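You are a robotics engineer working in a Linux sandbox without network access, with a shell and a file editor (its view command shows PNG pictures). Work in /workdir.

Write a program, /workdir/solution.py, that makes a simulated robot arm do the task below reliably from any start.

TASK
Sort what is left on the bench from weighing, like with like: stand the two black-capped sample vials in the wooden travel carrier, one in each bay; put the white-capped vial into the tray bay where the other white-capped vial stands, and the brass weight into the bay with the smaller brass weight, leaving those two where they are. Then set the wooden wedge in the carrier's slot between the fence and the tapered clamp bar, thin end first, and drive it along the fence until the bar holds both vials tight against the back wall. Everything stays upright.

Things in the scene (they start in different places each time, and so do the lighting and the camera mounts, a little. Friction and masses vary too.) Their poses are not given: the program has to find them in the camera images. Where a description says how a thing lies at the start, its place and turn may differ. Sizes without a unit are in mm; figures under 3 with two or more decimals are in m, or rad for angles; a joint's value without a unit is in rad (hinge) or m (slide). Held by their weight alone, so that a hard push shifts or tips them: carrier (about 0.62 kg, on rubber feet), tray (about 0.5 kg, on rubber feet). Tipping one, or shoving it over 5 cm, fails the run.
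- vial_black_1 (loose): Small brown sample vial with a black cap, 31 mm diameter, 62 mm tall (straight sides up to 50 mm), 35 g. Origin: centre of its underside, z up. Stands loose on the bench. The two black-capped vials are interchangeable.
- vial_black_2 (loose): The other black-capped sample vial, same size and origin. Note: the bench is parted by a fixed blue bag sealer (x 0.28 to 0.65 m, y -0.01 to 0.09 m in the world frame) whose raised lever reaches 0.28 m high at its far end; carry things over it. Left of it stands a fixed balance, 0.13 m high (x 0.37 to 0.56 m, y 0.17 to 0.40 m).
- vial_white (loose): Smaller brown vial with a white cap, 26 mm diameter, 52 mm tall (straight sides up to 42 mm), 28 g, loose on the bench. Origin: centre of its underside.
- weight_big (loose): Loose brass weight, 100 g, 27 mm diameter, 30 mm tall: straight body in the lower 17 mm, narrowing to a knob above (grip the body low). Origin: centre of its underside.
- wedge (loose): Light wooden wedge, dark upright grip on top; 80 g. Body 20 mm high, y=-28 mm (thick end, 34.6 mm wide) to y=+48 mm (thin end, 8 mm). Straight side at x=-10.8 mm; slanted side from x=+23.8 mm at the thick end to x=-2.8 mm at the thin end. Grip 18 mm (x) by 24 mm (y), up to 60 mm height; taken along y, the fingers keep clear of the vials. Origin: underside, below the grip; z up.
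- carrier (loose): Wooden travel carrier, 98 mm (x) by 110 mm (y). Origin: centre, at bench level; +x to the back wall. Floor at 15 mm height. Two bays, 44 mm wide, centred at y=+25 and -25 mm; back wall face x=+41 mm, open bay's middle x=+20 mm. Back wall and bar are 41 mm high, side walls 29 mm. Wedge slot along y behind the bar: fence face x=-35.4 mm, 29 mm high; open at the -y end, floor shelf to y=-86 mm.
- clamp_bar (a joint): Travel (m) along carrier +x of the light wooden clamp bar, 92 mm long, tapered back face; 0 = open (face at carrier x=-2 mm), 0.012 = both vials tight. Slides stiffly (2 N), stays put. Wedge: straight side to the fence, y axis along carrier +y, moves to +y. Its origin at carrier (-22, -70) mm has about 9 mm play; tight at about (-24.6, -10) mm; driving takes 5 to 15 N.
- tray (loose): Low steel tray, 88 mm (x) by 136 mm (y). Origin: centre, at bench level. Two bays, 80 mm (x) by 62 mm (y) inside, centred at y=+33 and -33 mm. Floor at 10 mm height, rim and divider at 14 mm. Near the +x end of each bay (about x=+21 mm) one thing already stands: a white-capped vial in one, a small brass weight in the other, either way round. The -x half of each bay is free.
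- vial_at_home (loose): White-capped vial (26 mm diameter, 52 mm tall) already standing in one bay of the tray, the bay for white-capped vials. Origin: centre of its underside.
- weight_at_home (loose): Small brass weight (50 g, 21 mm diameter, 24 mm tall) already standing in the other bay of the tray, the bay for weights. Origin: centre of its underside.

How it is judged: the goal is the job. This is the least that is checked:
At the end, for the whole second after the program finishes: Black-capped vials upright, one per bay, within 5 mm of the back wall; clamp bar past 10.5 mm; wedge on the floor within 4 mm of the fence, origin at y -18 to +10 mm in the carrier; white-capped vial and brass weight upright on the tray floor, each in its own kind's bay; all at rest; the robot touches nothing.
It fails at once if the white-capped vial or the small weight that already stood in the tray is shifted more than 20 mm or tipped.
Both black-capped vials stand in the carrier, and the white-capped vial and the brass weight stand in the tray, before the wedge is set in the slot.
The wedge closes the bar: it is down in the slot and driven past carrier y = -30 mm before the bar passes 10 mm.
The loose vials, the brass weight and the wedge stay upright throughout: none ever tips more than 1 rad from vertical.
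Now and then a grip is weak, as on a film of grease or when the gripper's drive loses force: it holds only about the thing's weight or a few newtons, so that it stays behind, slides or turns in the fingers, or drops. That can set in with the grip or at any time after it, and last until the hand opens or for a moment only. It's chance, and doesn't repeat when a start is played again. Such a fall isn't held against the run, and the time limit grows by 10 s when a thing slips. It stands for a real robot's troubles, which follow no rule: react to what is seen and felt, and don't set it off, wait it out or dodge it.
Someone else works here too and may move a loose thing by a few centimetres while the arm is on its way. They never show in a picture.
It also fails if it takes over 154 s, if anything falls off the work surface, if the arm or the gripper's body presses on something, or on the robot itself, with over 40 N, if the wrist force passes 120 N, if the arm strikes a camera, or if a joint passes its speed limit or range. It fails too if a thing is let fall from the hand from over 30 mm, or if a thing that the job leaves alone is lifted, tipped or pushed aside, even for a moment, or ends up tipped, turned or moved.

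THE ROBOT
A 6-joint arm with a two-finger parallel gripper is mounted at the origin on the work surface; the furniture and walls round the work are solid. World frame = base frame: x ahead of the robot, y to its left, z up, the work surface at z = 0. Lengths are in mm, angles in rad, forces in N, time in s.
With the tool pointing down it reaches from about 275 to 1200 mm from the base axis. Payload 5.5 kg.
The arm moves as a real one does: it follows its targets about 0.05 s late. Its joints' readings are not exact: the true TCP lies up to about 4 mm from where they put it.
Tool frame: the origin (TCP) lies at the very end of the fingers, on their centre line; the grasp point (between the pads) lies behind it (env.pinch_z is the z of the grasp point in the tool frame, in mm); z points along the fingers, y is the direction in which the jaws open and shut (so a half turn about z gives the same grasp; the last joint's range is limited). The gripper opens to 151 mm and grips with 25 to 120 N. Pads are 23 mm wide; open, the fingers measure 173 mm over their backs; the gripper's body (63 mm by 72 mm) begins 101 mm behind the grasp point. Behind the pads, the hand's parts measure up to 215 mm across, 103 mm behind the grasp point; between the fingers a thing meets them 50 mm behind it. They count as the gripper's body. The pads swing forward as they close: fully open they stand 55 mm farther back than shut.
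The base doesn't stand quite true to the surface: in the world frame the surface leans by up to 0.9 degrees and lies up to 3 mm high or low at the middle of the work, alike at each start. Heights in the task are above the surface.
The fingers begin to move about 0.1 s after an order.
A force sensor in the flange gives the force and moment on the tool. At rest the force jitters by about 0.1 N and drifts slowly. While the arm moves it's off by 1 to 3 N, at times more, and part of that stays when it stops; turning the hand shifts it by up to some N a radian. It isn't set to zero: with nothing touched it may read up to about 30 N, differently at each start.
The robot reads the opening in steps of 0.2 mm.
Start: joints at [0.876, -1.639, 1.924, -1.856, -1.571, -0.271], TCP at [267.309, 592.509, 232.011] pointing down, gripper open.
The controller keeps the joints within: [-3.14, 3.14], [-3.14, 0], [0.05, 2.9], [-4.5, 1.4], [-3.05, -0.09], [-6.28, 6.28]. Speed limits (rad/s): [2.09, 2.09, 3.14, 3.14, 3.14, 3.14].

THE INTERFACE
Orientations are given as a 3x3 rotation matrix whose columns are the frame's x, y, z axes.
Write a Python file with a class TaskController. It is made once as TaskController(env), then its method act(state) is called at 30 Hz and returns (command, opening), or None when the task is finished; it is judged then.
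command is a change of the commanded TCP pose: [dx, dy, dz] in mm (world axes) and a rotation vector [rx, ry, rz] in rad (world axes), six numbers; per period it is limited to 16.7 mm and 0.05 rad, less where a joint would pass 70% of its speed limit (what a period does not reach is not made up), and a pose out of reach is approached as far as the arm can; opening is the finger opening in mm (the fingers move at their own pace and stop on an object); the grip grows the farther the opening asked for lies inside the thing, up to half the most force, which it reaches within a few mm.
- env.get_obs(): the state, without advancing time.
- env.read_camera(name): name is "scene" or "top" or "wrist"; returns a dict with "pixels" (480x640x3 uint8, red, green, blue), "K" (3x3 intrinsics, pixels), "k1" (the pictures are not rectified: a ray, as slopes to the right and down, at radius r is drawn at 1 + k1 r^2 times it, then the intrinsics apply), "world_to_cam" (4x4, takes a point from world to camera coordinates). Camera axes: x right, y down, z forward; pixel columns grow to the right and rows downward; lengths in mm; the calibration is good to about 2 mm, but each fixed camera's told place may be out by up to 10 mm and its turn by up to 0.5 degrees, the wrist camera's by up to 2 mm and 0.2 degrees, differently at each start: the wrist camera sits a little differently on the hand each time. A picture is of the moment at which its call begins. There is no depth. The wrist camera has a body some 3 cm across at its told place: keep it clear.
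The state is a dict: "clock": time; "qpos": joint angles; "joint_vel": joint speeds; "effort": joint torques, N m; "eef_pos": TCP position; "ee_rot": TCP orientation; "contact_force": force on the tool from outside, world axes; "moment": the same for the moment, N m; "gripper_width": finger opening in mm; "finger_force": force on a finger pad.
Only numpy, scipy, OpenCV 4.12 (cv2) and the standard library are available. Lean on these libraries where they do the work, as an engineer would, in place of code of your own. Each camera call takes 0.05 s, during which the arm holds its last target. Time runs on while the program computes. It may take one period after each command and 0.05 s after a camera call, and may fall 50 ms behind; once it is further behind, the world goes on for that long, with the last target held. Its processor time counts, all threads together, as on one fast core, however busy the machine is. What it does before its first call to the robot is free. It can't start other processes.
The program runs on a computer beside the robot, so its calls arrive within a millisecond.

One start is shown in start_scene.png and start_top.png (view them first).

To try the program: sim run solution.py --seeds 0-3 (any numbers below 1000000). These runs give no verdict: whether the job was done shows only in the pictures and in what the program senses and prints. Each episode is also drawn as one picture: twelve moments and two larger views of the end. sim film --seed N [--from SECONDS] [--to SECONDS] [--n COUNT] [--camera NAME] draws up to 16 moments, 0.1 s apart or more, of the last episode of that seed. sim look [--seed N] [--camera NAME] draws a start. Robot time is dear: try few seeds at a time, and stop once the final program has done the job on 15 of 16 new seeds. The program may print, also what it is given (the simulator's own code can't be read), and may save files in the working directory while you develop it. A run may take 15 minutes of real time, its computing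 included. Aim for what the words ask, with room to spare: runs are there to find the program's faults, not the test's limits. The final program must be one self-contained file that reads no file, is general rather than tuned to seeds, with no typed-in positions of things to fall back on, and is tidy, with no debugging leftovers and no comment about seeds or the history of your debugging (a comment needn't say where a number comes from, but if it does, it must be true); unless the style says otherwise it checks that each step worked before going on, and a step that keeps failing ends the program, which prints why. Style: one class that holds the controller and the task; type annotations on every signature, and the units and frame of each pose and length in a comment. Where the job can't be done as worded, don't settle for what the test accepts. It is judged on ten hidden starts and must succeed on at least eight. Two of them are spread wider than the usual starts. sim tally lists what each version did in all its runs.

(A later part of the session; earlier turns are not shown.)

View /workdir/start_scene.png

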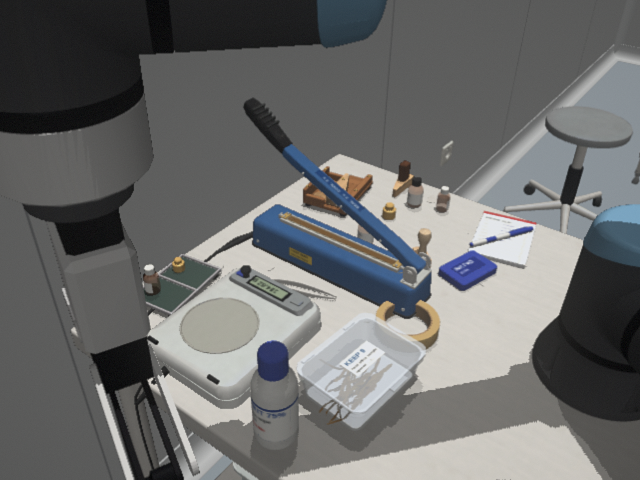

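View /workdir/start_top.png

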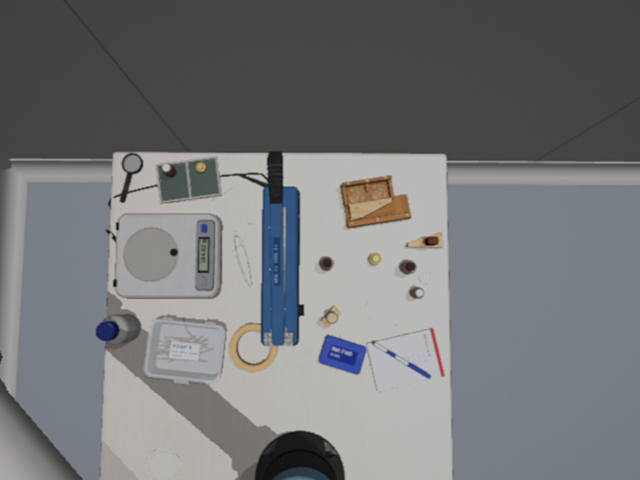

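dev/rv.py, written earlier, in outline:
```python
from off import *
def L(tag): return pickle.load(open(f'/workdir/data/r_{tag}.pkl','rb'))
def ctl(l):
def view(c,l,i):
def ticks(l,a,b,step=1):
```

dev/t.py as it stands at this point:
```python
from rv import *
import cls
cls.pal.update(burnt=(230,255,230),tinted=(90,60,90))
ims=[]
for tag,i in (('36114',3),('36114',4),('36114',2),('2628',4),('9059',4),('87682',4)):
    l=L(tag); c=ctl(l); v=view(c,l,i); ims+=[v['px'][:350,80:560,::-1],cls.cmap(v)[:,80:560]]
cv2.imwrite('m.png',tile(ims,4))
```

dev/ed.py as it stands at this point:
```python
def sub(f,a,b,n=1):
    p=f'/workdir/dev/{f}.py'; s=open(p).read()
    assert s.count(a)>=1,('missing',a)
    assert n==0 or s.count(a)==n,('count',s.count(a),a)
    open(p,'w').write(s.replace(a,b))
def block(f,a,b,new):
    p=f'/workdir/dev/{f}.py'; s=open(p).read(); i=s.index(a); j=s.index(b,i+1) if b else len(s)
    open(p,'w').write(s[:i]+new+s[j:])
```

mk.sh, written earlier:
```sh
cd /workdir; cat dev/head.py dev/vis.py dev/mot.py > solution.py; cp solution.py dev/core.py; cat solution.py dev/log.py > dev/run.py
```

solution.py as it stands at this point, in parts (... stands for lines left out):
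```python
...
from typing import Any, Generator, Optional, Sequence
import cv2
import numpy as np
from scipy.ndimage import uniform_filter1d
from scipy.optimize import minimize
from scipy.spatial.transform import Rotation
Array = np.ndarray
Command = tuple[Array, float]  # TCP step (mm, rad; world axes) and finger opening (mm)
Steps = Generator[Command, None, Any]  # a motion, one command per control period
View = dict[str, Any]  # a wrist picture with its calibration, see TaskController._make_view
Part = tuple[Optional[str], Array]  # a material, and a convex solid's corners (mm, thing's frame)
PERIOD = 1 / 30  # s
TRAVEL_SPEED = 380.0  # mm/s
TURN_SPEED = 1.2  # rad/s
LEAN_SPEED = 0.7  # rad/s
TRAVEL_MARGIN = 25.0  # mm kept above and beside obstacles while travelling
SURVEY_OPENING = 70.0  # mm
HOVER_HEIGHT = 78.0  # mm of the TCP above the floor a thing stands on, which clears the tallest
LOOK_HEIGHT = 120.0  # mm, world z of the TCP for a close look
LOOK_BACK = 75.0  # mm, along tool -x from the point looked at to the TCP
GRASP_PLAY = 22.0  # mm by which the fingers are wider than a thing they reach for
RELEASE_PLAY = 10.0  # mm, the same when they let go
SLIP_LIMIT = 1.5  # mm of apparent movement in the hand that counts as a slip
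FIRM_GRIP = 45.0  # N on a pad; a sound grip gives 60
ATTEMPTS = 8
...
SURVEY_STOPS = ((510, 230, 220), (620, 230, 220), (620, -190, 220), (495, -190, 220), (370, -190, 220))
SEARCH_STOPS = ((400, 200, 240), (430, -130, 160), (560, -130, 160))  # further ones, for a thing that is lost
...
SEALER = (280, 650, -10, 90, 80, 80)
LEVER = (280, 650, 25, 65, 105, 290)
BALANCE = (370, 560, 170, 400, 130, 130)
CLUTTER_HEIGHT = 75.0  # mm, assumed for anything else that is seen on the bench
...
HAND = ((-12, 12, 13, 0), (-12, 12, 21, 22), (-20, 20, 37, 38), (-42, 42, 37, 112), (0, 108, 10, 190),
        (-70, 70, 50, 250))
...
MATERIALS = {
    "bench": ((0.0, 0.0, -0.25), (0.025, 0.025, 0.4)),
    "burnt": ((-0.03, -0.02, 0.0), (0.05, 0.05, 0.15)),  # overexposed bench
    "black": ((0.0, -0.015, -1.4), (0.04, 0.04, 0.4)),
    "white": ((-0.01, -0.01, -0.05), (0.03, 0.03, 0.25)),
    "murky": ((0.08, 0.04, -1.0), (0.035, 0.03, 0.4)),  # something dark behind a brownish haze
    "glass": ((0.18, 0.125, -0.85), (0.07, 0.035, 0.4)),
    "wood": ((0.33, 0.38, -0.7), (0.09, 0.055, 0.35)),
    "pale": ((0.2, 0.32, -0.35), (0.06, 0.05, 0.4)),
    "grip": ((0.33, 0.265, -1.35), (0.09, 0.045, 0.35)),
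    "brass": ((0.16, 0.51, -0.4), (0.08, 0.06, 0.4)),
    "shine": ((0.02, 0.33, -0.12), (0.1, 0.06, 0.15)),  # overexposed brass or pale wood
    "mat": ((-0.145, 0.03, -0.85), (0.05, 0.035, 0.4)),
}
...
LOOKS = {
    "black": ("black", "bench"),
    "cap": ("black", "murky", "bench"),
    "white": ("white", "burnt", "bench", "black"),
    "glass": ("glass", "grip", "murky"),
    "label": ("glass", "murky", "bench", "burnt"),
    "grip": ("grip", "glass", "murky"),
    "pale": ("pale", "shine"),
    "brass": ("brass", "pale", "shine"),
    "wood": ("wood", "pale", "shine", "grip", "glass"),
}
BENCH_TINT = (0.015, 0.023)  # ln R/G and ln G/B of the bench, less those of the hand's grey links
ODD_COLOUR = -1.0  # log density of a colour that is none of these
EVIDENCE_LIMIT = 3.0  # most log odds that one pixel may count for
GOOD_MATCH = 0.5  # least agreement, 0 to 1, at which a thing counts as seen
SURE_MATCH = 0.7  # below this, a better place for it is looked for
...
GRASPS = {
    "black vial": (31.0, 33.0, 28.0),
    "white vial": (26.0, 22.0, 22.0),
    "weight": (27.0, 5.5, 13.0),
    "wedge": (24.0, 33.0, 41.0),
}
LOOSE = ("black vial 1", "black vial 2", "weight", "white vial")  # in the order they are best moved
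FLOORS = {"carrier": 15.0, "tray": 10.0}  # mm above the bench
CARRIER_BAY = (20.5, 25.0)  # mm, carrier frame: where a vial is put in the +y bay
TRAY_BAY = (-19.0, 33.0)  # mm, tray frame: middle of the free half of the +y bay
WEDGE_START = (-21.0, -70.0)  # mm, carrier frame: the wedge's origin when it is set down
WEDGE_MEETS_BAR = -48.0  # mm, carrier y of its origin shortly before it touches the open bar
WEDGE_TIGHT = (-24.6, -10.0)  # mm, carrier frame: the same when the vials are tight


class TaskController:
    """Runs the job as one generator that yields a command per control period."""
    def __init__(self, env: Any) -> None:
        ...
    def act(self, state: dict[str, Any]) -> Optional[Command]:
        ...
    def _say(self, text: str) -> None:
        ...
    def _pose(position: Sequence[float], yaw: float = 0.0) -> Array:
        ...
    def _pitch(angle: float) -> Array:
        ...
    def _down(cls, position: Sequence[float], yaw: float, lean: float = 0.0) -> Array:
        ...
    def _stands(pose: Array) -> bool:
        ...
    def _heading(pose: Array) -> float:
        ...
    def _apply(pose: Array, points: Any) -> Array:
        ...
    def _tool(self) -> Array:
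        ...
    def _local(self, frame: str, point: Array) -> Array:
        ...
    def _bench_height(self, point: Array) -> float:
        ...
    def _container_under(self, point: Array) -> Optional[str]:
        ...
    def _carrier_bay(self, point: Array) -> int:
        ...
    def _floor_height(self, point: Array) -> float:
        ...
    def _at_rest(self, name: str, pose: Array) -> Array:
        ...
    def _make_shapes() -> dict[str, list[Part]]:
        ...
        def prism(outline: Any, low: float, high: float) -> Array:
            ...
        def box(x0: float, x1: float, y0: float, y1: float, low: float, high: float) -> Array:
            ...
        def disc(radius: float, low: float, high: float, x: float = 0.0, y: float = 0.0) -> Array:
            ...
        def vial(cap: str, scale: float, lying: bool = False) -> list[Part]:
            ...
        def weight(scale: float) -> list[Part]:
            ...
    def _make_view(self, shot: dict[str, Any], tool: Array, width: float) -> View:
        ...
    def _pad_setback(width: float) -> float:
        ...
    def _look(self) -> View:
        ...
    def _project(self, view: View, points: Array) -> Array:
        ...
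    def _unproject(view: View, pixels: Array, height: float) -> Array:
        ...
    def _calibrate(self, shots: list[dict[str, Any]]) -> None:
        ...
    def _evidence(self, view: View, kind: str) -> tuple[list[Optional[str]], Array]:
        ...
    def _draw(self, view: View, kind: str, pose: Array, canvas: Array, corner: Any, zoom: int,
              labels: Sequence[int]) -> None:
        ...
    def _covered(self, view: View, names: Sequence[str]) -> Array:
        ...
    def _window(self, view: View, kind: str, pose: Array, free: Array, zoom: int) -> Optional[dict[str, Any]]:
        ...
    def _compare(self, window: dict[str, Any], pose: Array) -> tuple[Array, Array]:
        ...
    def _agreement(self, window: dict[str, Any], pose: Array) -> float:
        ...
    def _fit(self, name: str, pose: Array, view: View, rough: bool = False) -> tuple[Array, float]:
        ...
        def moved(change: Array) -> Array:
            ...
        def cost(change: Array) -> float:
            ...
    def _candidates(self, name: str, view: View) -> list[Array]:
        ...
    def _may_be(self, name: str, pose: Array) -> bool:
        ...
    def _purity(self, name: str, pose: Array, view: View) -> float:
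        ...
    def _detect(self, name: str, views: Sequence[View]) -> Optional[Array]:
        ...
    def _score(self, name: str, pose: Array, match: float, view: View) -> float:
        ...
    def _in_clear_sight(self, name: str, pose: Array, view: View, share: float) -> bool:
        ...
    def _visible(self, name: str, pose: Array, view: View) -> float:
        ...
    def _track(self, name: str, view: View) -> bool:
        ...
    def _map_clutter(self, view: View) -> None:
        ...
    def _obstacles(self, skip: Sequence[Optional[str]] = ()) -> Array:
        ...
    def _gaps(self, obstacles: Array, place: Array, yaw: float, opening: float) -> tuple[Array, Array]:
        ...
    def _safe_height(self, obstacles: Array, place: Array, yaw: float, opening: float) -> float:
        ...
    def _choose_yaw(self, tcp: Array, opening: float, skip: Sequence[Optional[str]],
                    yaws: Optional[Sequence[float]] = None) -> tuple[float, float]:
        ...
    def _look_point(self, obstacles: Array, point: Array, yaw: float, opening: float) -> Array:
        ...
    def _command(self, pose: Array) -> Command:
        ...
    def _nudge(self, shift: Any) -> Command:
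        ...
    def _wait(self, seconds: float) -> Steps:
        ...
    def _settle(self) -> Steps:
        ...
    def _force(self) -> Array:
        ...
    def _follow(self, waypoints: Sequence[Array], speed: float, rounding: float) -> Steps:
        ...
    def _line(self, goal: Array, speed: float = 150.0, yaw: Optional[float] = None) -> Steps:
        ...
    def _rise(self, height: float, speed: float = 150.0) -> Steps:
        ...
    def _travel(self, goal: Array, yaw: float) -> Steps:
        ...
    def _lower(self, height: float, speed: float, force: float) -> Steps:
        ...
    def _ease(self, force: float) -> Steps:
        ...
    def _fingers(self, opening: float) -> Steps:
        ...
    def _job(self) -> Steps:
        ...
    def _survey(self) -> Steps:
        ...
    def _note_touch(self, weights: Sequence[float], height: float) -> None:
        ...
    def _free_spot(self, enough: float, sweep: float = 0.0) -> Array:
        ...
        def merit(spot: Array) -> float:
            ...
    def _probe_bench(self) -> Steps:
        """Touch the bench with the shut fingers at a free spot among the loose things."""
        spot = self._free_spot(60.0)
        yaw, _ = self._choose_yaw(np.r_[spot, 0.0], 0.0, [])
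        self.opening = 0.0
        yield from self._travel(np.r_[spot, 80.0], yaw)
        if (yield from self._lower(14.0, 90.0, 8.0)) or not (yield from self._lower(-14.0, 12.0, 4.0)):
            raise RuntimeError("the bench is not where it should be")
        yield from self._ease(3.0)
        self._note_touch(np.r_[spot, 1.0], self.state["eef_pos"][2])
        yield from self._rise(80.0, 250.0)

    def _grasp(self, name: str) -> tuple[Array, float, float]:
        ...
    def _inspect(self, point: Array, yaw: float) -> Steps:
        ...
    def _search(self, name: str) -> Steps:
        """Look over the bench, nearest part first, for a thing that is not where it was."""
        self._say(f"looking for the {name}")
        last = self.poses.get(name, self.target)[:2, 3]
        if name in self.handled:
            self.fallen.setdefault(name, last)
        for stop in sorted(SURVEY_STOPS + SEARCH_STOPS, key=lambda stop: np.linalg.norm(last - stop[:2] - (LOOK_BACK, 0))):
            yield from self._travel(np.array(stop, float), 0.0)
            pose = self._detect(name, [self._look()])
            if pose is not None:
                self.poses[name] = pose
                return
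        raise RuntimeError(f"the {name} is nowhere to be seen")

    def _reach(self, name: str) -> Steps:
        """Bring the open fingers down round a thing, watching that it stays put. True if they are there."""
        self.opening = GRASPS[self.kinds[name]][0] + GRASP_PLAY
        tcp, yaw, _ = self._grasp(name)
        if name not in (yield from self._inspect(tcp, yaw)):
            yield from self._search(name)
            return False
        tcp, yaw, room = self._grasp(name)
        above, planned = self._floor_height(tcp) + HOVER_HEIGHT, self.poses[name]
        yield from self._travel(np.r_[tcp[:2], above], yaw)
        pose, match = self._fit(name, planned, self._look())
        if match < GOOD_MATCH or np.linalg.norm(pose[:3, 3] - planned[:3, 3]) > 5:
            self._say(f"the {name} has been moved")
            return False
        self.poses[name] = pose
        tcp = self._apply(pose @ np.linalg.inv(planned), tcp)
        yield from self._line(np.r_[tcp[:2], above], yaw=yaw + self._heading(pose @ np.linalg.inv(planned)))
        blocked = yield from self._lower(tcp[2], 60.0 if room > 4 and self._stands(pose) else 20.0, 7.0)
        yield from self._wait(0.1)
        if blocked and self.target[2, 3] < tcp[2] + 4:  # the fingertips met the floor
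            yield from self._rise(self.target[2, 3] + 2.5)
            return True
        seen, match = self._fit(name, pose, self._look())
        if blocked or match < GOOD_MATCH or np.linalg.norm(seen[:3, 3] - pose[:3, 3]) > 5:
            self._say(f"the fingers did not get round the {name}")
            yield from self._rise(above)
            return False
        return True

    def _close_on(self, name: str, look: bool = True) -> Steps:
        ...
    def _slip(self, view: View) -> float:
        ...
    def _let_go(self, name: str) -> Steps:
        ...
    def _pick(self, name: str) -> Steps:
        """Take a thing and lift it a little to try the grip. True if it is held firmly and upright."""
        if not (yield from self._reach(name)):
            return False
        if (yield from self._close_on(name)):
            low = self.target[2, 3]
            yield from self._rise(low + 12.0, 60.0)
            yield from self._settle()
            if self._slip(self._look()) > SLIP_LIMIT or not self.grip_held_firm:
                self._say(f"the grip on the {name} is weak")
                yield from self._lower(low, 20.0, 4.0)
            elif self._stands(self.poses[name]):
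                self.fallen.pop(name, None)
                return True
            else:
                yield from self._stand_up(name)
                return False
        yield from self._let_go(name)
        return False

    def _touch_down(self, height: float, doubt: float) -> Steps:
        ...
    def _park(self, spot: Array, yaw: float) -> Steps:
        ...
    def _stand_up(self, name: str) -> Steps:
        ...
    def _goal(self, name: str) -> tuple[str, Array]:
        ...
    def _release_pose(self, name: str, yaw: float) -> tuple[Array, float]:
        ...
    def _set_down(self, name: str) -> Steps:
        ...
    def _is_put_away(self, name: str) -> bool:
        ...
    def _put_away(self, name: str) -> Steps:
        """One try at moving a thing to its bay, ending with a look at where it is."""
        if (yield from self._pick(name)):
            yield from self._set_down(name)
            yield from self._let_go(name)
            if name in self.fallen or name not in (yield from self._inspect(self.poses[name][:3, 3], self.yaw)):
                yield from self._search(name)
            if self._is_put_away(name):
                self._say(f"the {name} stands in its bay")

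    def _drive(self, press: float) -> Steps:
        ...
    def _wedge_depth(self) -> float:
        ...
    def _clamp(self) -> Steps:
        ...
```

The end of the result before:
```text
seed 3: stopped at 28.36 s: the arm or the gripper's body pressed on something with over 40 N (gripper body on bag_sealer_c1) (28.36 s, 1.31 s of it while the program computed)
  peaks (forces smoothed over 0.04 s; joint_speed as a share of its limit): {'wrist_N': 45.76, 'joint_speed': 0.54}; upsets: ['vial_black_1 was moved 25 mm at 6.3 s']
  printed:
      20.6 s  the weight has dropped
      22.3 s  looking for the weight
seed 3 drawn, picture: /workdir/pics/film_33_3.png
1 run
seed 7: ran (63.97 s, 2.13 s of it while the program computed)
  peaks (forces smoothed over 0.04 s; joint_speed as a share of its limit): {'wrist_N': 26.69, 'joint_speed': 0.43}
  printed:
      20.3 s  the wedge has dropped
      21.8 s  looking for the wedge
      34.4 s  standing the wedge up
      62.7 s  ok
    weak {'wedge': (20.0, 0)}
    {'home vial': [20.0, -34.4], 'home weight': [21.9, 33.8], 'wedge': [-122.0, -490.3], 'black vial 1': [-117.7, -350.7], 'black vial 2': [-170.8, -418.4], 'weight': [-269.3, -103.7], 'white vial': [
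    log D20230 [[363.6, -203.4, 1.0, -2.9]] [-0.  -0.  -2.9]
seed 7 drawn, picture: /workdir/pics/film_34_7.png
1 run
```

```bash
cd /workdir; sim film --seed 3 --from 20 --to 28.3 --n 12 --camera wrist
```

```text
picture: /workdir/pics/part_1_3.png
```

View /workdir/pics/part_1_3.png

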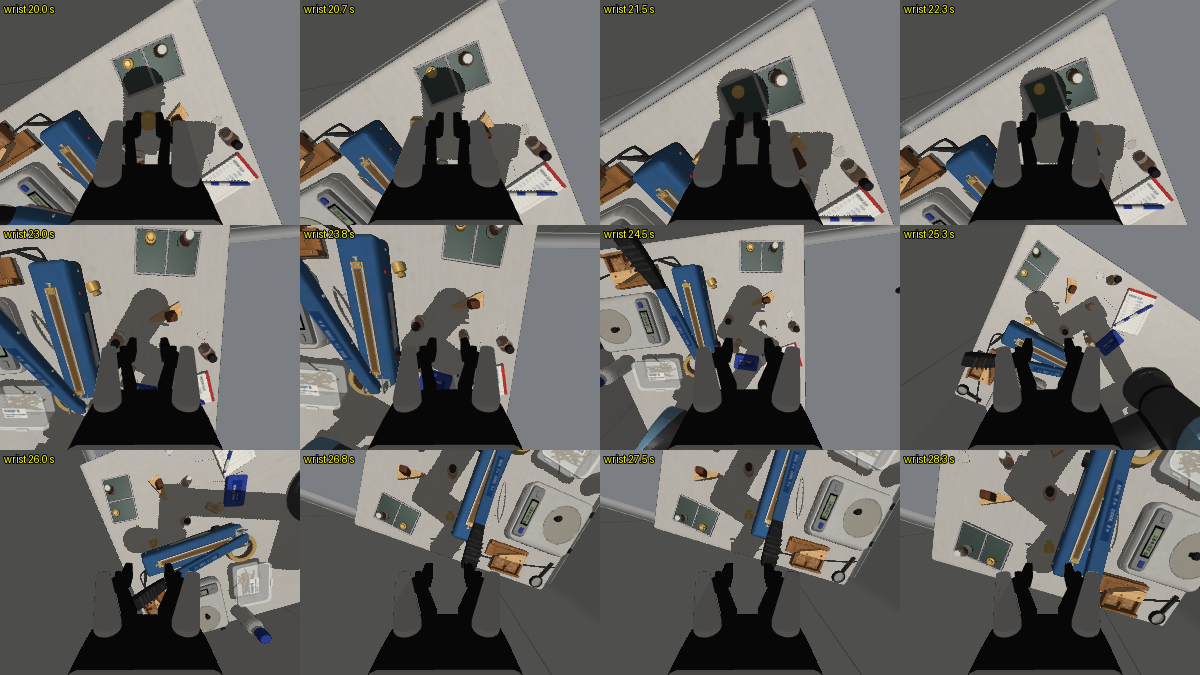

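```bash
cd /workdir; cat > dev/t.py <<'E'
from rv import *
for tag,t0 in (('2962',9.8),('34135',6.3),('2628',10.0),('36114',9.8)):
    l=L(tag); t=min(l['ticks'],key=lambda t:abs(t[0]-t0)); p=np.array(t[1:4])
    B=[q[:3,3] for i,n,p0,q,m,h in l['fits'] if 'black' in n and i<5 and m>.7][-2:]
    print(tag,p,t[13],[(b.round(),np.linalg.norm(b-p).round(),np.linalg.norm((b-p)[:2]).round()) for b in B])
for f in sorted(glob.glob('data/r_[0-9]*')):
    l=pickle.load(open(f,'rb')); P={n:q for i,n,p0,q,m,h in l['fits'] if i<5 and m>.7}
    s=l['touches'][0][:2]; print(f, s.round(), sorted(round(np.linalg.norm(q[:2,3]-s)) for n,q in P.items())[:2], P['carrier'][:2,3].round())
E
python3 dev/t.py
```

```text
2962 [ 456.52 -124.43  134.11] _probe_bench/_travel/_follow [(array([572., -86.,   0.]), np.float64(181.0), np.float64(122.0)), (array([ 352., -253.,    0.]), np.float64(213.0), np.float64(166.0))]
34135 [ 615.26 -190.09  219.96] _survey/_travel/_follow [(array([432., -54.,   0.]), np.float64(317.0), np.float64(228.0)), (array([ 376., -274.,    0.]), np.float64(336.0), np.float64(253.0))]
2628 [ 459.92 -200.34  160.55] _probe_bench/_travel/_follow [(array([ 429., -136.,    0.]), np.float64(176.0), np.float64(71.0)), (array([ 575., -260.,    0.]), np.float64(206.0), np.float64(129.0))]
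36114 [ 448.46 -157.99  157.94] _probe_bench/_travel/_follow [(array([ 503., -228.,    0.]), np.float64(181.0), np.float64(88.0)), (array([ 417., -121.,    0.]), np.float64(165.0), np.float64(48.0))]
data/r_13963.pkl [ 494. -182.] [60, 91] [619. 207.]
data/r_20230.pkl [404. -72.] [67, 77] [626. 203.]
data/r_25950.pkl [ 380. -148.] [80, 96] [ 620. -200.]
data/r_2628.pkl [ 520. -210.] [74, 84] [ 619. -125.]
data/r_2962.pkl [490. -86.] [82, 89] [ 619. -240.]
data/r_34135.pkl [ 441. -191.] [40, 51] [623. 227.]
data/r_34512.pkl [ 462. -208.] [73, 80] [ 636. -114.]
data/r_36114.pkl [ 503. -121.] [82, 85] [632. 244.]
data/r_39022.pkl [ 475. -278.] [88, 90] [ 620. -108.]
data/r_55806.pkl [ 472. -161.] [67, 76] [620. -92.]
data/r_87682.pkl [ 506. -103.] [89, 91] [ 601. -200.]
data/r_9059.pkl [ 392. -149.] [78, 124] [624. 224.]
```

```bash
cd /workdir/dev; python3 - <<'E'
from ed import *
sub('mot','''        spot = self._free_spot(60.0)
''','''        yield from self._inspect(self._free_spot(70.0), self.yaw)
        spot = self._free_spot(70.0)
''')
sub('mot','''        tcp, yaw, room = self._grasp(name)
''','''        tcp, yaw, room = self._grasp(name)
        if room < -6:  # mm; the boxes round the hand and the obstacles are a little too large
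            if name in LOOSE and any(not self._is_put_away(other) for other in LOOSE if other != name):
                return False
            raise RuntimeError(f"there is no room for the hand round the {name}")
''')
sub('mot','''        if name in self.handled:
            self.fallen''','''        if self.handled and name in (*LOOSE, "wedge"):
            self.fallen''')
sub('mot','''                self._say(f"the {name} stands in its bay")''','''                self.fallen.pop(name, None)
                self._say(f"the {name} stands in its bay")''')
sub('head','(-21.0, -70.0)','(-21.0, -65.0)')
E
sh mk.sh; cat ../solution.py; awk 'length>120' ../solution.py | wc -l
```

```text
"""Sort two kinds of vial and a brass weight into a carrier and a tray, then wedge the carrier's clamp.

Things are found in the wrist camera's pictures by drawing their known shapes over the picture and
moving them until the colours agree. Contacts are made under force control.

Conventions: lengths in mm, angles in rad, forces in N, time in s. A pose is a 4x4 matrix from a
thing's own frame to the world frame (the robot's base frame) unless a comment names another frame.
A yaw is the heading of a frame's x axis about world z. The wrist camera is on the tool's +x side.
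"""
from typing import Any, Generator, Optional, Sequence

import cv2
import numpy as np
from scipy.ndimage import uniform_filter1d
from scipy.optimize import minimize
from scipy.spatial.transform import Rotation

Array = np.ndarray
Command = tuple[Array, float]  # TCP step (mm, rad; world axes) and finger opening (mm)
Steps = Generator[Command, None, Any]  # a motion, one command per control period
View = dict[str, Any]  # a wrist picture with its calibration, see TaskController._make_view
Part = tuple[Optional[str], Array]  # a material, and a convex solid's corners (mm, thing's frame)

PERIOD = 1 / 30  # s
TRAVEL_SPEED = 380.0  # mm/s
TURN_SPEED = 1.2  # rad/s
LEAN_SPEED = 0.7  # rad/s
TRAVEL_MARGIN = 25.0  # mm kept above and beside obstacles while travelling
SURVEY_OPENING = 70.0  # mm
HOVER_HEIGHT = 78.0  # mm of the TCP above the floor a thing stands on, which clears the tallest
LOOK_HEIGHT = 120.0  # mm, world z of the TCP for a close look
LOOK_BACK = 75.0  # mm, along tool -x from the point looked at to the TCP
GRASP_PLAY = 22.0  # mm by which the fingers are wider than a thing they reach for
RELEASE_PLAY = 10.0  # mm, the same when they let go
SLIP_LIMIT = 1.5  # mm of apparent movement in the hand that counts as a slip
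FIRM_GRIP = 45.0  # N on a pad; a sound grip gives 60
ATTEMPTS = 8

# TCP positions (mm, world) from which the camera covers the bench, left and right of the sealer.
SURVEY_STOPS = ((510, 230, 220), (620, 230, 220), (620, -190, 220), (495, -190, 220), (370, -190, 220))
SEARCH_STOPS = ((400, 200, 240), (430, -130, 160), (560, -130, 160))  # further ones, for a thing that is lost

# Fixed obstacles (mm, world): x range, y range, height at the near end and at the far end.
SEALER = (280, 650, -10, 90, 80, 80)
LEVER = (280, 650, 25, 65, 105, 290)
BALANCE = (370, 560, 170, 400, 130, 130)
CLUTTER_HEIGHT = 75.0  # mm, assumed for anything else that is seen on the bench

# The hand as boxes (mm, tool frame): x range, reach beyond a pad's face in y, and the height of the
# box's underside above the TCP. Fingertips, knuckles, links, body, camera, wrist.
HAND = ((-12, 12, 13, 0), (-12, 12, 21, 22), (-20, 20, 37, 38), (-42, 42, 37, 112), (0, 108, 10, 190),
        (-70, 70, 50, 250))

# Each material's colour relative to the lit bench: mean (ln R/G, ln G/B, ln brightness), then its
# spread in saturation, hue and brightness.
MATERIALS = {
    "bench": ((0.0, 0.0, -0.25), (0.025, 0.025, 0.4)),
    "burnt": ((-0.03, -0.02, 0.0), (0.05, 0.05, 0.15)),  # overexposed bench
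    "black": ((0.0, -0.015, -1.4), (0.04, 0.04, 0.4)),
    "white": ((-0.01, -0.01, -0.05), (0.03, 0.03, 0.25)),
    "murky": ((0.08, 0.04, -1.0), (0.035, 0.03, 0.4)),  # something dark behind a brownish haze
    "glass": ((0.18, 0.125, -0.85), (0.07, 0.035, 0.4)),
    "wood": ((0.33, 0.38, -0.7), (0.09, 0.055, 0.35)),
    "pale": ((0.2, 0.32, -0.35), (0.06, 0.05, 0.4)),
    "grip": ((0.33, 0.265, -1.35), (0.09, 0.045, 0.35)),
    "brass": ((0.16, 0.51, -0.4), (0.08, 0.06, 0.4)),
    "shine": ((0.02, 0.33, -0.12), (0.1, 0.06, 0.15)),  # overexposed brass or pale wood
    "mat": ((-0.145, 0.03, -0.85), (0.05, 0.035, 0.4)),
}
# The materials that a part may look like, since haze washes colours out and shadow darkens them.
LOOKS = {
    "black": ("black", "bench"),
    "cap": ("black", "murky", "bench"),
    "white": ("white", "burnt", "bench", "black"),
    "glass": ("glass", "grip", "murky"),
    "label": ("glass", "murky", "bench", "burnt"),
    "grip": ("grip", "glass", "murky"),
    "pale": ("pale", "shine"),
    "brass": ("brass", "pale", "shine"),
    "wood": ("wood", "pale", "shine", "grip", "glass"),
}
BENCH_TINT = (0.015, 0.023)  # ln R/G and ln G/B of the bench, less those of the hand's grey links
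ODD_COLOUR = -1.0  # log density of a colour that is none of these
EVIDENCE_LIMIT = 3.0  # most log odds that one pixel may count for
GOOD_MATCH = 0.5  # least agreement, 0 to 1, at which a thing counts as seen
SURE_MATCH = 0.7  # below this, a better place for it is looked for

# Each kind of thing that is picked up (mm, its own frame): its size across the jaws, and the z at
# which the fingertips take it when it stands and when it lies.
GRASPS = {
    "black vial": (31.0, 33.0, 28.0),
    "white vial": (26.0, 22.0, 22.0),
    "weight": (27.0, 5.5, 13.0),
    "wedge": (24.0, 33.0, 41.0),
}
LOOSE = ("black vial 1", "black vial 2", "weight", "white vial")  # in the order they are best moved
FLOORS = {"carrier": 15.0, "tray": 10.0}  # mm above the bench
CARRIER_BAY = (20.5, 25.0)  # mm, carrier frame: where a vial is put in the +y bay
TRAY_BAY = (-19.0, 33.0)  # mm, tray frame: middle of the free half of the +y bay
WEDGE_START = (-21.0, -65.0)  # mm, carrier frame: the wedge's origin when it is set down
WEDGE_MEETS_BAR = -48.0  # mm, carrier y of its origin shortly before it touches the open bar
WEDGE_TIGHT = (-24.6, -10.0)  # mm, carrier frame: the same when the vials are tight


class TaskController:
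    """Runs the job as one generator that yields a command per control period."""

    def __init__(self, env: Any) -> None:
        cv2.setNumThreads(1)
        self.shapes = self._make_shapes()
        self.env = env
        self.state = env.get_obs()
        self.target = self._tool()  # commanded TCP pose
        self.yaw = self._heading(self.target)  # commanded tool yaw, not wrapped
        self.lean = 0.0  # commanded lean of the hand from upright, towards the tool's +x side
        self.opening = SURVEY_OPENING  # mm, commanded
        self.camera_shift = np.zeros(3)  # mm, camera frame: correction to the told calibration
        self.bench = np.zeros(3)  # bench plane, world: z (mm) = bench . (x, y, 1)
        self.kinds = {
            "carrier": "carrier", "tray": "tray", "home vial": "white vial", "home weight": "small weight",
            "wedge": "wedge", "black vial 1": "black vial", "black vial 2": "black vial", "weight": "weight",
            "white vial": "white vial",
        }
        self.poses: dict[str, Array] = {}  # last known pose of each thing
        self.touches: list[Array] = []  # what was felt of the bench, as rows (a, b): a . bench = b (mm)
        self.clutter = np.zeros((0, 2))  # mm, world x and y of other things seen on the bench
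        self.first_clutter = self.clutter  # the same, before anything was handled
        self.handled: set[str] = set()  # things that have been picked up
        self.fallen: dict[str, Array] = {}  # mm, world x and y: where each thing that has gone astray was lost
        self.spots = np.zeros((0, 2))  # mm, world x and y: a grid over where the loose things stood
        self.held: Optional[str] = None
        self.in_hand = np.eye(4)  # pose of the held thing in the tool frame
        self.taken_at = np.zeros(3)  # mm, world: where the held thing stood
        self.grip_held_firm = True  # whether the grip has been firm ever since
        self.grip_width = 0.0  # mm, the opening when the held thing was taken
        self.force_zero = np.zeros(3)  # N, world: the sensor's reading with nothing touched
        self.steps = self._job()

    def act(self, state: dict[str, Any]) -> Optional[Command]:
        self.state = state
        if self.held:
            if state["finger_force"] > 1.0:
                self.poses[self.held] = self._tool() @ self.in_hand
            self.grip_held_firm &= state["finger_force"] > FIRM_GRIP
            if state["gripper_width"] < self.opening + 1:  # the fingers have shut on nothing
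                self._say(f"the {self.held} has dropped")
                self.fallen[self.held] = self.poses[self.held][:2, 3]
                self.poses[self.held] = self._at_rest(self.held, self.poses[self.held])
                self.held = None
        try:
            return next(self.steps, None)
        except RuntimeError as error:
            print(f"Stopped at {state['clock']:.1f} s: {error}")
            return None

    def _say(self, text: str) -> None:
        print(f"{self.state['clock']:6.1f} s  {text}")

    # ---------------------------------------------------------------- geometry

    @staticmethod
    def _pose(position: Sequence[float], yaw: float = 0.0) -> Array:
        """Upright pose at a position (mm)."""
        pose = np.eye(4)
        pose[:2, :2] = [[np.cos(yaw), -np.sin(yaw)], [np.sin(yaw), np.cos(yaw)]]
        pose[:3, 3] = position
        return pose

    @staticmethod
    def _pitch(angle: float) -> Array:
        """The turn about y that tips z towards +x, as a pose."""
        pose = np.eye(4)
        pose[:3, :3] = Rotation.from_euler("y", angle).as_matrix()
        return pose

    @classmethod
    def _down(cls, position: Sequence[float], yaw: float, lean: float = 0.0) -> Array:
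        """Pose of the tool pointing down with the TCP at a position (mm, world)."""
        return cls._pose(position, yaw) @ cls._pitch(lean) @ np.diag([1.0, -1.0, -1.0, 1.0])

    @staticmethod
    def _stands(pose: Array) -> bool:
        return bool(pose[2, 2] > 0.7)

    @staticmethod
    def _heading(pose: Array) -> float:
        """A pose's yaw. For a lying thing it is taken from the y axis, which stays level."""
        return float(np.arctan2(pose[1, 0], pose[0, 0]) if abs(pose[2, 2]) > 0.7
                     else np.arctan2(-pose[0, 1], pose[1, 1]))

    @staticmethod
    def _apply(pose: Array, points: Any) -> Array:
        """Points (mm) taken from a pose's own frame to its parent frame."""
        return np.asarray(points, float) @ pose[:3, :3].T + pose[:3, 3]

    def _tool(self) -> Array:
        """Measured pose of the tool."""
        pose = np.eye(4)
        pose[:3, :3], pose[:3, 3] = self.state["ee_rot"], self.state["eef_pos"]
        return pose

    def _local(self, frame: str, point: Array) -> Array:
        """A point (mm, world) in the frame of the named thing."""
        return self._apply(np.linalg.inv(self.poses[frame]), point)

    def _bench_height(self, point: Array) -> float:
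        """World z (mm) of the bench under a point (mm, world)."""
        return float(self.bench @ [point[0], point[1], 1.0])

    def _container_under(self, point: Array) -> Optional[str]:
        """The container whose floor lies under a point (mm, world), if any."""
        for name, low, high in (("carrier", (-47, -86), (49, 55)), ("tray", (-44, -68), (44, 68))):
            if name in self.poses:
                local = self._local(name, point)[:2]
                if np.all(local > low) and np.all(local < high):
                    return name
        return None

    def _carrier_bay(self, point: Array) -> int:
        """Which bay of the carrier a vial at a point (mm, world) stands in: 1 for +y, -1 for -y, else 0."""
        x, y, _ = self._local("carrier", point)
        return int(np.sign(y)) if abs(x - CARRIER_BAY[0]) < 10 and abs(abs(y) - CARRIER_BAY[1]) < 10 else 0

    def _floor_height(self, point: Array) -> float:
        """World z (mm) of the bench or the container's floor under a point (mm, world)."""
        return self._bench_height(point) + FLOORS.get(self._container_under(point), 0.0)

    def _at_rest(self, name: str, pose: Array) -> Array:
        """The pose nearest to a given one in which a thing stands or lies on what is under it."""
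        point = pose[:3, 3]
        floor = self._bench_height(point) if name in FLOORS else self._floor_height(point)
        rest = self._pose((*point[:2], floor), self._heading(pose))
        if self._stands(pose):
            return rest
        rest[2, 3] += GRASPS[self.kinds[name]][0] / 2
        return rest @ self._pitch(-np.sign(pose[2, 0]) * np.pi / 2)

    @staticmethod
    def _make_shapes() -> dict[str, list[Part]]:
        """Each kind of thing as convex parts (mm, its own frame), in the order they are drawn."""
        turn = np.linspace(0, 2 * np.pi, 20, endpoint=False)

        def prism(outline: Any, low: float, high: float) -> Array:
            return np.array([(x, y, z) for x, y in outline for z in (low, high)], float)

        def box(x0: float, x1: float, y0: float, y1: float, low: float, high: float) -> Array:
            return prism([(x0, y0), (x1, y0), (x1, y1), (x0, y1)], low, high)

        def disc(radius: float, low: float, high: float, x: float = 0.0, y: float = 0.0) -> Array:
            return prism(zip(x + radius * np.cos(turn), y + radius * np.sin(turn)), low, high)

        def vial(cap: str, scale: float, lying: bool = False) -> list[Part]:
            shoulder = np.vstack([disc(15.5, 33, 44), disc(10, 51, 51)])
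            foot = [("glass", scale * disc(15.5, 0, 7))] if lying else []  # too faint from above to count
            return [("label", scale * disc(15.5, 0, 33)), *foot, ("glass", scale * shoulder),
                    (cap, scale * disc(10, 51, 62))]

        def weight(scale: float) -> list[Part]:
            return [("brass", scale * disc(13.5, 0, 18)), ("brass", scale * disc(8, 18, 30))]

        bar = [(-3, -45.5), (-10, -45.5), (-34, 25), (-34, 45.5), (-3, 45.5)]
        return {
            "black vial": vial("black", 1.0),
            "black cap": [("cap", disc(10, 51, 62))],
            "white vial": vial("white", 26 / 31),
            "lying black vial": vial("black", 1.0, lying=True),
            "lying white vial": vial("white", 26 / 31, lying=True),
            "weight": weight(1.0),
            "small weight": weight(21 / 27),
            "wedge": [("pale", prism([(-10.8, -28), (23.8, -28), (-2.8, 48), (-10.8, 48)], 0, 20)),
                      ("grip", box(-9, 9, -12, 12, 20, 59))],
            "carrier": [("wood", solid) for solid in (
                box(-47, 49, -55, 55, 3, 15), box(-47, 7, -86, -55, 8, 15), box(-47, -35.4, -85, 55, 15, 29),
                box(-1, 41, -55, 55, 15, 29), box(41, 49, -55, 55, 15, 41), prism(bar, 15, 41))],
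            "tray": [("mat", box(-40, 40, 2, 64, 10, 10)), ("mat", box(-40, 40, -64, -2, 10, 10))]
                    + [(None, box(-44, 44, y0, y1, 10, 14)) for y0, y1 in ((-68, -64), (-2, 2), (64, 68))]
                    + [(None, box(x0, x1, -68, 68, 10, 14)) for x0, x1 in ((-44, -40), (40, 44))],
        }

    # ---------------------------------------------------------------- vision

    def _make_view(self, shot: dict[str, Any], tool: Array, width: float) -> View:
        """Turn a wrist picture, taken at a tool pose and finger opening (mm), into colour evidence."""
        pixels = cv2.GaussianBlur(shot["pixels"][:390].astype(np.float32), (3, 3), 0.5)
< truncated lines 285-879 >
...and name in (*LOOSE, "wedge"):
            self.fallen.setdefault(name, last)
        for stop in sorted(SURVEY_STOPS + SEARCH_STOPS, key=lambda stop: np.linalg.norm(last - stop[:2] - (LOOK_BACK, 0))):
            yield from self._travel(np.array(stop, float), 0.0)
            pose = self._detect(name, [self._look()])
            if pose is not None:
                self.poses[name] = pose
                return
        raise RuntimeError(f"the {name} is nowhere to be seen")

    def _reach(self, name: str) -> Steps:
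        """Bring the open fingers down round a thing, watching that it stays put. True if they are there."""
        self.opening = GRASPS[self.kinds[name]][0] + GRASP_PLAY
        tcp, yaw, _ = self._grasp(name)
        if name not in (yield from self._inspect(tcp, yaw)):
            yield from self._search(name)
            return False
        tcp, yaw, room = self._grasp(name)
        if room < -6:  # mm; the boxes round the hand and the obstacles are a little too large
            if name in LOOSE and any(not self._is_put_away(other) for other in LOOSE if other != name):
                return False
            raise RuntimeError(f"there is no room for the hand round the {name}")
        above, planned = self._floor_height(tcp) + HOVER_HEIGHT, self.poses[name]
        yield from self._travel(np.r_[tcp[:2], above], yaw)
        pose, match = self._fit(name, planned, self._look())
        if match < GOOD_MATCH or np.linalg.norm(pose[:3, 3] - planned[:3, 3]) > 5:
            self._say(f"the {name} has been moved")
            return False
        self.poses[name] = pose
        tcp = self._apply(pose @ np.linalg.inv(planned), tcp)
        yield from self._line(np.r_[tcp[:2], above], yaw=yaw + self._heading(pose @ np.linalg.inv(planned)))
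        blocked = yield from self._lower(tcp[2], 60.0 if room > 4 and self._stands(pose) else 20.0, 7.0)
        yield from self._wait(0.1)
        if blocked and self.target[2, 3] < tcp[2] + 4:  # the fingertips met the floor
            yield from self._rise(self.target[2, 3] + 2.5)
            return True
        seen, match = self._fit(name, pose, self._look())
        if blocked or match < GOOD_MATCH or np.linalg.norm(seen[:3, 3] - pose[:3, 3]) > 5:
            self._say(f"the fingers did not get round the {name}")
            yield from self._rise(above)
            return False
        return True

    def _close_on(self, name: str, look: bool = True) -> Steps:
        """Grip the thing between the fingers and, if asked, see how it sits. True if it is held."""
        size = GRASPS[self.kinds[name]][0]
        yield from self._fingers(size - 12)
        self.grip_width = self.state["gripper_width"]
        pose, match = self._fit(name, self.poses[name], self._look()) if look else (self.poses[name], 1.0)
        self.handled.add(name)
        if not size - 6.5 < self.grip_width < size + 1 or match < GOOD_MATCH:  # the pads give by about 4 mm
            self._say(f"no proper grip on the {name}")
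            return False
        self.held, self.in_hand = name, np.linalg.inv(self._tool()) @ pose
        self.taken_at, self.grip_held_firm = pose[:3, 3].copy(), True
        return True

    def _slip(self, view: View) -> float:
        """How far (mm) the held thing's image has moved in the hand; infinite if it is gone."""
        if not self.held:
            return np.inf
        pose, _ = self._fit(self.held, self.poses[self.held], view)
        return float(np.linalg.norm(pose[:3, 3] - self.poses[self.held][:3, 3]))

    def _let_go(self, name: str) -> Steps:
        """Open the fingers a little and draw them up clear of a thing."""
        self.held = None
        self.poses[name] = self._at_rest(name, self.poses[name])
        yield from self._fingers(GRASPS[self.kinds[name]][0] + RELEASE_PLAY)
        yield from self._rise(self._floor_height(self.target[:3, 3]) + HOVER_HEIGHT)

    def _pick(self, name: str) -> Steps:
        """Take a thing and lift it a little to try the grip. True if it is held firmly and upright."""
        if not (yield from self._reach(name)):
            return False
        if (yield from self._close_on(name)):
            low = self.target[2, 3]
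            yield from self._rise(low + 12.0, 60.0)
            yield from self._settle()
            if self._slip(self._look()) > SLIP_LIMIT or not self.grip_held_firm:
                self._say(f"the grip on the {name} is weak")
                yield from self._lower(low, 20.0, 4.0)
            elif self._stands(self.poses[name]):
                self.fallen.pop(name, None)
                return True
            else:
                yield from self._stand_up(name)
                return False
        yield from self._let_go(name)
        return False

    def _touch_down(self, height: float, doubt: float) -> Steps:
        """Lower the held thing until it bears on something, which is expected with the TCP at a world
        height (mm), or up to `doubt` (mm) higher. Gives by how much (mm) it was higher."""
        if not (yield from self._lower(height + doubt, 50.0, 6.0)):
            yield from self._lower(height - 9.0 * bool(self.held), 12.0, 4.0)
        yield from self._ease(4.0)
        return self.state["eef_pos"][2] - height

    def _park(self, spot: Array, yaw: float) -> Steps:
        """Rest the held thing on the bench at a place (mm, world x and y), with the hand at a yaw."""
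        corners = np.vstack([part for _, part in self.shapes[self.kinds[self.held]]])
        height = self._bench_height(spot) + self._apply(self.in_hand, corners)[:, 2].max()
        yield from self._travel(np.r_[spot, height + HOVER_HEIGHT], yaw)
        yield from self._touch_down(height, 9.0 if self.grip_held_firm else 22.0)

    def _stand_up(self, name: str) -> Steps:
        """Lay the held, lying thing down with its top to the robot's right, take it with the hand
        leaning that way, tip it upright by leaning the hand the other way, and stand it on the bench."""
        self._say(f"standing the {name} up")
        size, _, lying = GRASPS[self.kinds[name]]
        side = np.sign(self.in_hand[0, 2])  # 1 if its top points along tool +x
        spot = self._free_spot(85.0, sweep=110.0)
        floor = self._bench_height(spot)
        yield from self._park(spot, -side * np.pi / 2)
        if self.held:
            self.held = None
            yield from self._fingers(size + RELEASE_PLAY)
            yield from self._follow([np.r_[spot, floor + 11.5, self.yaw, side * np.pi / 4]], 100.0, 0.25)
            if (yield from self._close_on(name, look=False)):
                high = np.r_[spot, floor + LOOK_HEIGHT]
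                yield from self._rise(floor + 40.0, 80.0)
                yield from self._follow([np.r_[high, self.yaw, 0.0], np.r_[high, -self.yaw, 0.0],
                                         np.r_[spot, floor + lying + 30, -self.yaw, -self.lean]], 150.0, 0.25)
                yield from self._settle()
                yield from self._touch_down(floor + lying, 15.0)
        yield from self._let_go(name)
        yield from self._follow([np.r_[spot, floor + LOOK_HEIGHT, self.yaw, 0.0]], 150.0, 0.25)

    def _goal(self, name: str) -> tuple[str, Array]:
        """The container a thing belongs in, and its pose there."""
        if name == "wedge":
            container, place = "carrier", WEDGE_START
        elif self.kinds[name] == "black vial":
            other = next(thing for thing in LOOSE if thing != name and self.kinds[thing] == "black vial")
            side = -self._carrier_bay(self.poses[other][:3, 3])
            if not side and name != self.held:
                side = self._carrier_bay(self.poses[name][:3, 3])
            container, place = "carrier", (CARRIER_BAY[0], (side or 1) * CARRIER_BAY[1])
        else:
            home = self.poses["home weight" if name == "weight" else "home vial"]
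            container, place = "tray", np.multiply(TRAY_BAY, (1, np.sign(self._local("tray", home[:3, 3])[1])))
        return container, self.poses[container] @ self._pose((*place, FLOORS[container]))

    def _release_pose(self, name: str, yaw: float) -> tuple[Array, float]:
        """TCP position (mm, world) and yaw, near the given one, that put the held thing at its goal."""
        goal = self._goal(name)[1]
        if name == "wedge":
            yaw += (self._heading(goal) - yaw + np.pi / 2) % np.pi - np.pi / 2
        return goal[:3, 3] - self._apply(self._down((0, 0, 0), yaw), self.in_hand[:3, 3]), yaw

    def _set_down(self, name: str) -> Steps:
        """Carry the held thing to its goal and lower it until it stands there. True if it does."""
        container, goal = self._goal(name)
        size, height, _ = GRASPS[self.kinds[name]]
        yaws = None
        if name == "wedge":
            yaws = [self._heading(goal) + (0 if self.in_hand[0, 0] > 0 else np.pi)]
        yaw, _ = self._choose_yaw(goal[:3, 3] + (0, 0, height), size + RELEASE_PLAY, [container], yaws)
        doubted = None  # where the container was when it last seemed to have moved
        for _ in range(ATTEMPTS):
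            seen = yield from self._inspect(self.poses[container][:3, 3], yaw)
            if not self.held:
                return False
            if container not in seen:
                yield from self._search(container)
                continue
            tcp, yaw = self._release_pose(name, yaw)
            above = tcp[2] + 40.0
            yield from self._travel(np.r_[tcp[:2], above], yaw)
            view, place = self._look(), self.poses[container][:3, 3]
            slip = self._slip(view)
            if not self.held:
                return False
            confirmed = doubted is not None and np.linalg.norm(place - doubted) < 2
            if not confirmed and np.linalg.norm(self._fit(container, self.poses[container], view)[0][:3, 3] - place) > 5:
                self._say(f"the {container} seems to have moved")
                doubted = place.copy()
                continue
            doubt = min(9.0 + 4 * slip, 22.0)  # mm; a thing that slides down shifts its image by a quarter of that
            gap = yield from self._touch_down(tcp[2], doubt if self.grip_held_firm else 22.0)
            if gap < doubt:
                if self.held and self.grip_held_firm and slip < SLIP_LIMIT and abs(gap) < 8.0:
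                    weights = np.r_[tcp[:2] - self.taken_at[:2], 0.0]
                    self._note_touch(weights, weights @ self.bench + gap)
                return bool(self.held)
            self._say(f"the {name} met something above its place and is put aside for a fresh grip")
            yield from self._rise(above)
            if self.held:
                spot = self._free_spot(70.0)
                yield from self._park(spot, self._choose_yaw(np.r_[spot, height], size + RELEASE_PLAY, [])[0])
            return False
        raise RuntimeError(f"the {container} is not seen to stay in one place")

    def _is_put_away(self, name: str) -> bool:
        """Whether a thing, as last seen, stands in its bay."""
        container, goal = self._goal(name)
        miss = self._apply(np.linalg.inv(goal), self.poses[name][:3, 3])[:2]  # mm, container's axes
        return bool(self._stands(self.poses[name])
                    and np.all(np.abs(miss) < (8.0 if container == "carrier" else (10.0, 16.0))))

    def _put_away(self, name: str) -> Steps:
        """One try at moving a thing to its bay, ending with a look at where it is."""
        if (yield from self._pick(name)):
            yield from self._set_down(name)
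            yield from self._let_go(name)
            if name in self.fallen or name not in (yield from self._inspect(self.poses[name][:3, 3], self.yaw)):
                yield from self._search(name)
            if self._is_put_away(name):
                self.fallen.pop(name, None)
                self._say(f"the {name} stands in its bay")

    def _drive(self, press: float) -> Steps:
        """Slide the held wedge along the fence until it is tight, giving way sideways. Pressing it
        down (N) helps the carrier's feet to hold."""
        axes, floor = self.poses["carrier"][:3, :3], self.target[2, 3]
        for _ in range(round(8 / PERIOD)):
            x, y, _ = self._local("carrier", self.poses["wedge"][:3, 3])  # mm
            side, ahead, up = axes.T @ self._force()
            if y > WEDGE_TIGHT[1] + 2 or -ahead > 30 or not self.held \
                    or self.state["gripper_width"] > self.grip_width + 6:
                break
            if y < WEDGE_MEETS_BAR:
                load = 3.0  # N: little, since the shelf overhangs the feet
                sideways = np.clip(0.3 * (WEDGE_TIGHT[0] + 1 - x), -0.15, 0.15)
            else:
                load = press
                sideways = np.clip(0.015 * (side - 1), -0.2 * (x > WEDGE_TIGHT[0] - 3), 0.2)
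            downward = np.clip(0.015 * (load - up), -0.2, 0.2 * (self.target[2, 3] > floor - 3))
            yield self._nudge(axes @ (sideways, (25.0 if y < WEDGE_TIGHT[1] - 10 else 12.0) * PERIOD, -downward))
        for _ in range(8):  # take the load off before the fingers open
            yield self._nudge(np.clip(0.015 * self._force(), -0.3, 0.3))

    def _wedge_depth(self) -> float:
        """Carrier y (mm) of the wedge as last seen; minus infinity if it is not in line in the slot."""
        pose = np.linalg.inv(self.poses["carrier"]) @ self.poses["wedge"]
        in_slot = abs(pose[0, 3] - WEDGE_START[0]) < 8 and -85 < pose[1, 3] < 10 and abs(self._heading(pose)) < 0.2
        return float(pose[1, 3]) if in_slot and self._stands(pose) else -np.inf

    def _clamp(self) -> Steps:
        """Set the wedge in the slot, drive it home and see that it is."""
        press = 15.0  # N
        for _ in range(ATTEMPTS):
            if self._wedge_depth() > -np.inf:
                if not (yield from self._reach("wedge")):
                    continue
                ready = yield from self._close_on("wedge")
            elif (yield from self._pick("wedge")):
                ready = yield from self._set_down("wedge")
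            else:
                continue
            if ready:
                yield from self._drive(press)
                press = 22.0
            yield from self._let_go("wedge")
            if not ready:
                if "wedge" in self.fallen:
                    yield from self._search("wedge")
                continue
            seen = yield from self._inspect(self.poses["carrier"][:3, 3], self.yaw)
            if seen >= {"carrier", "wedge"} and self._wedge_depth() > WEDGE_TIGHT[1] - 2.5:
                for name in LOOSE:
                    if not self._is_put_away(name):
                        raise RuntimeError(f"the wedge is home, but the {name} is out of its place")
                return
            self._say("the wedge is not home yet")
        raise RuntimeError(f"the wedge could not be driven home in {ATTEMPTS} tries")
4
```

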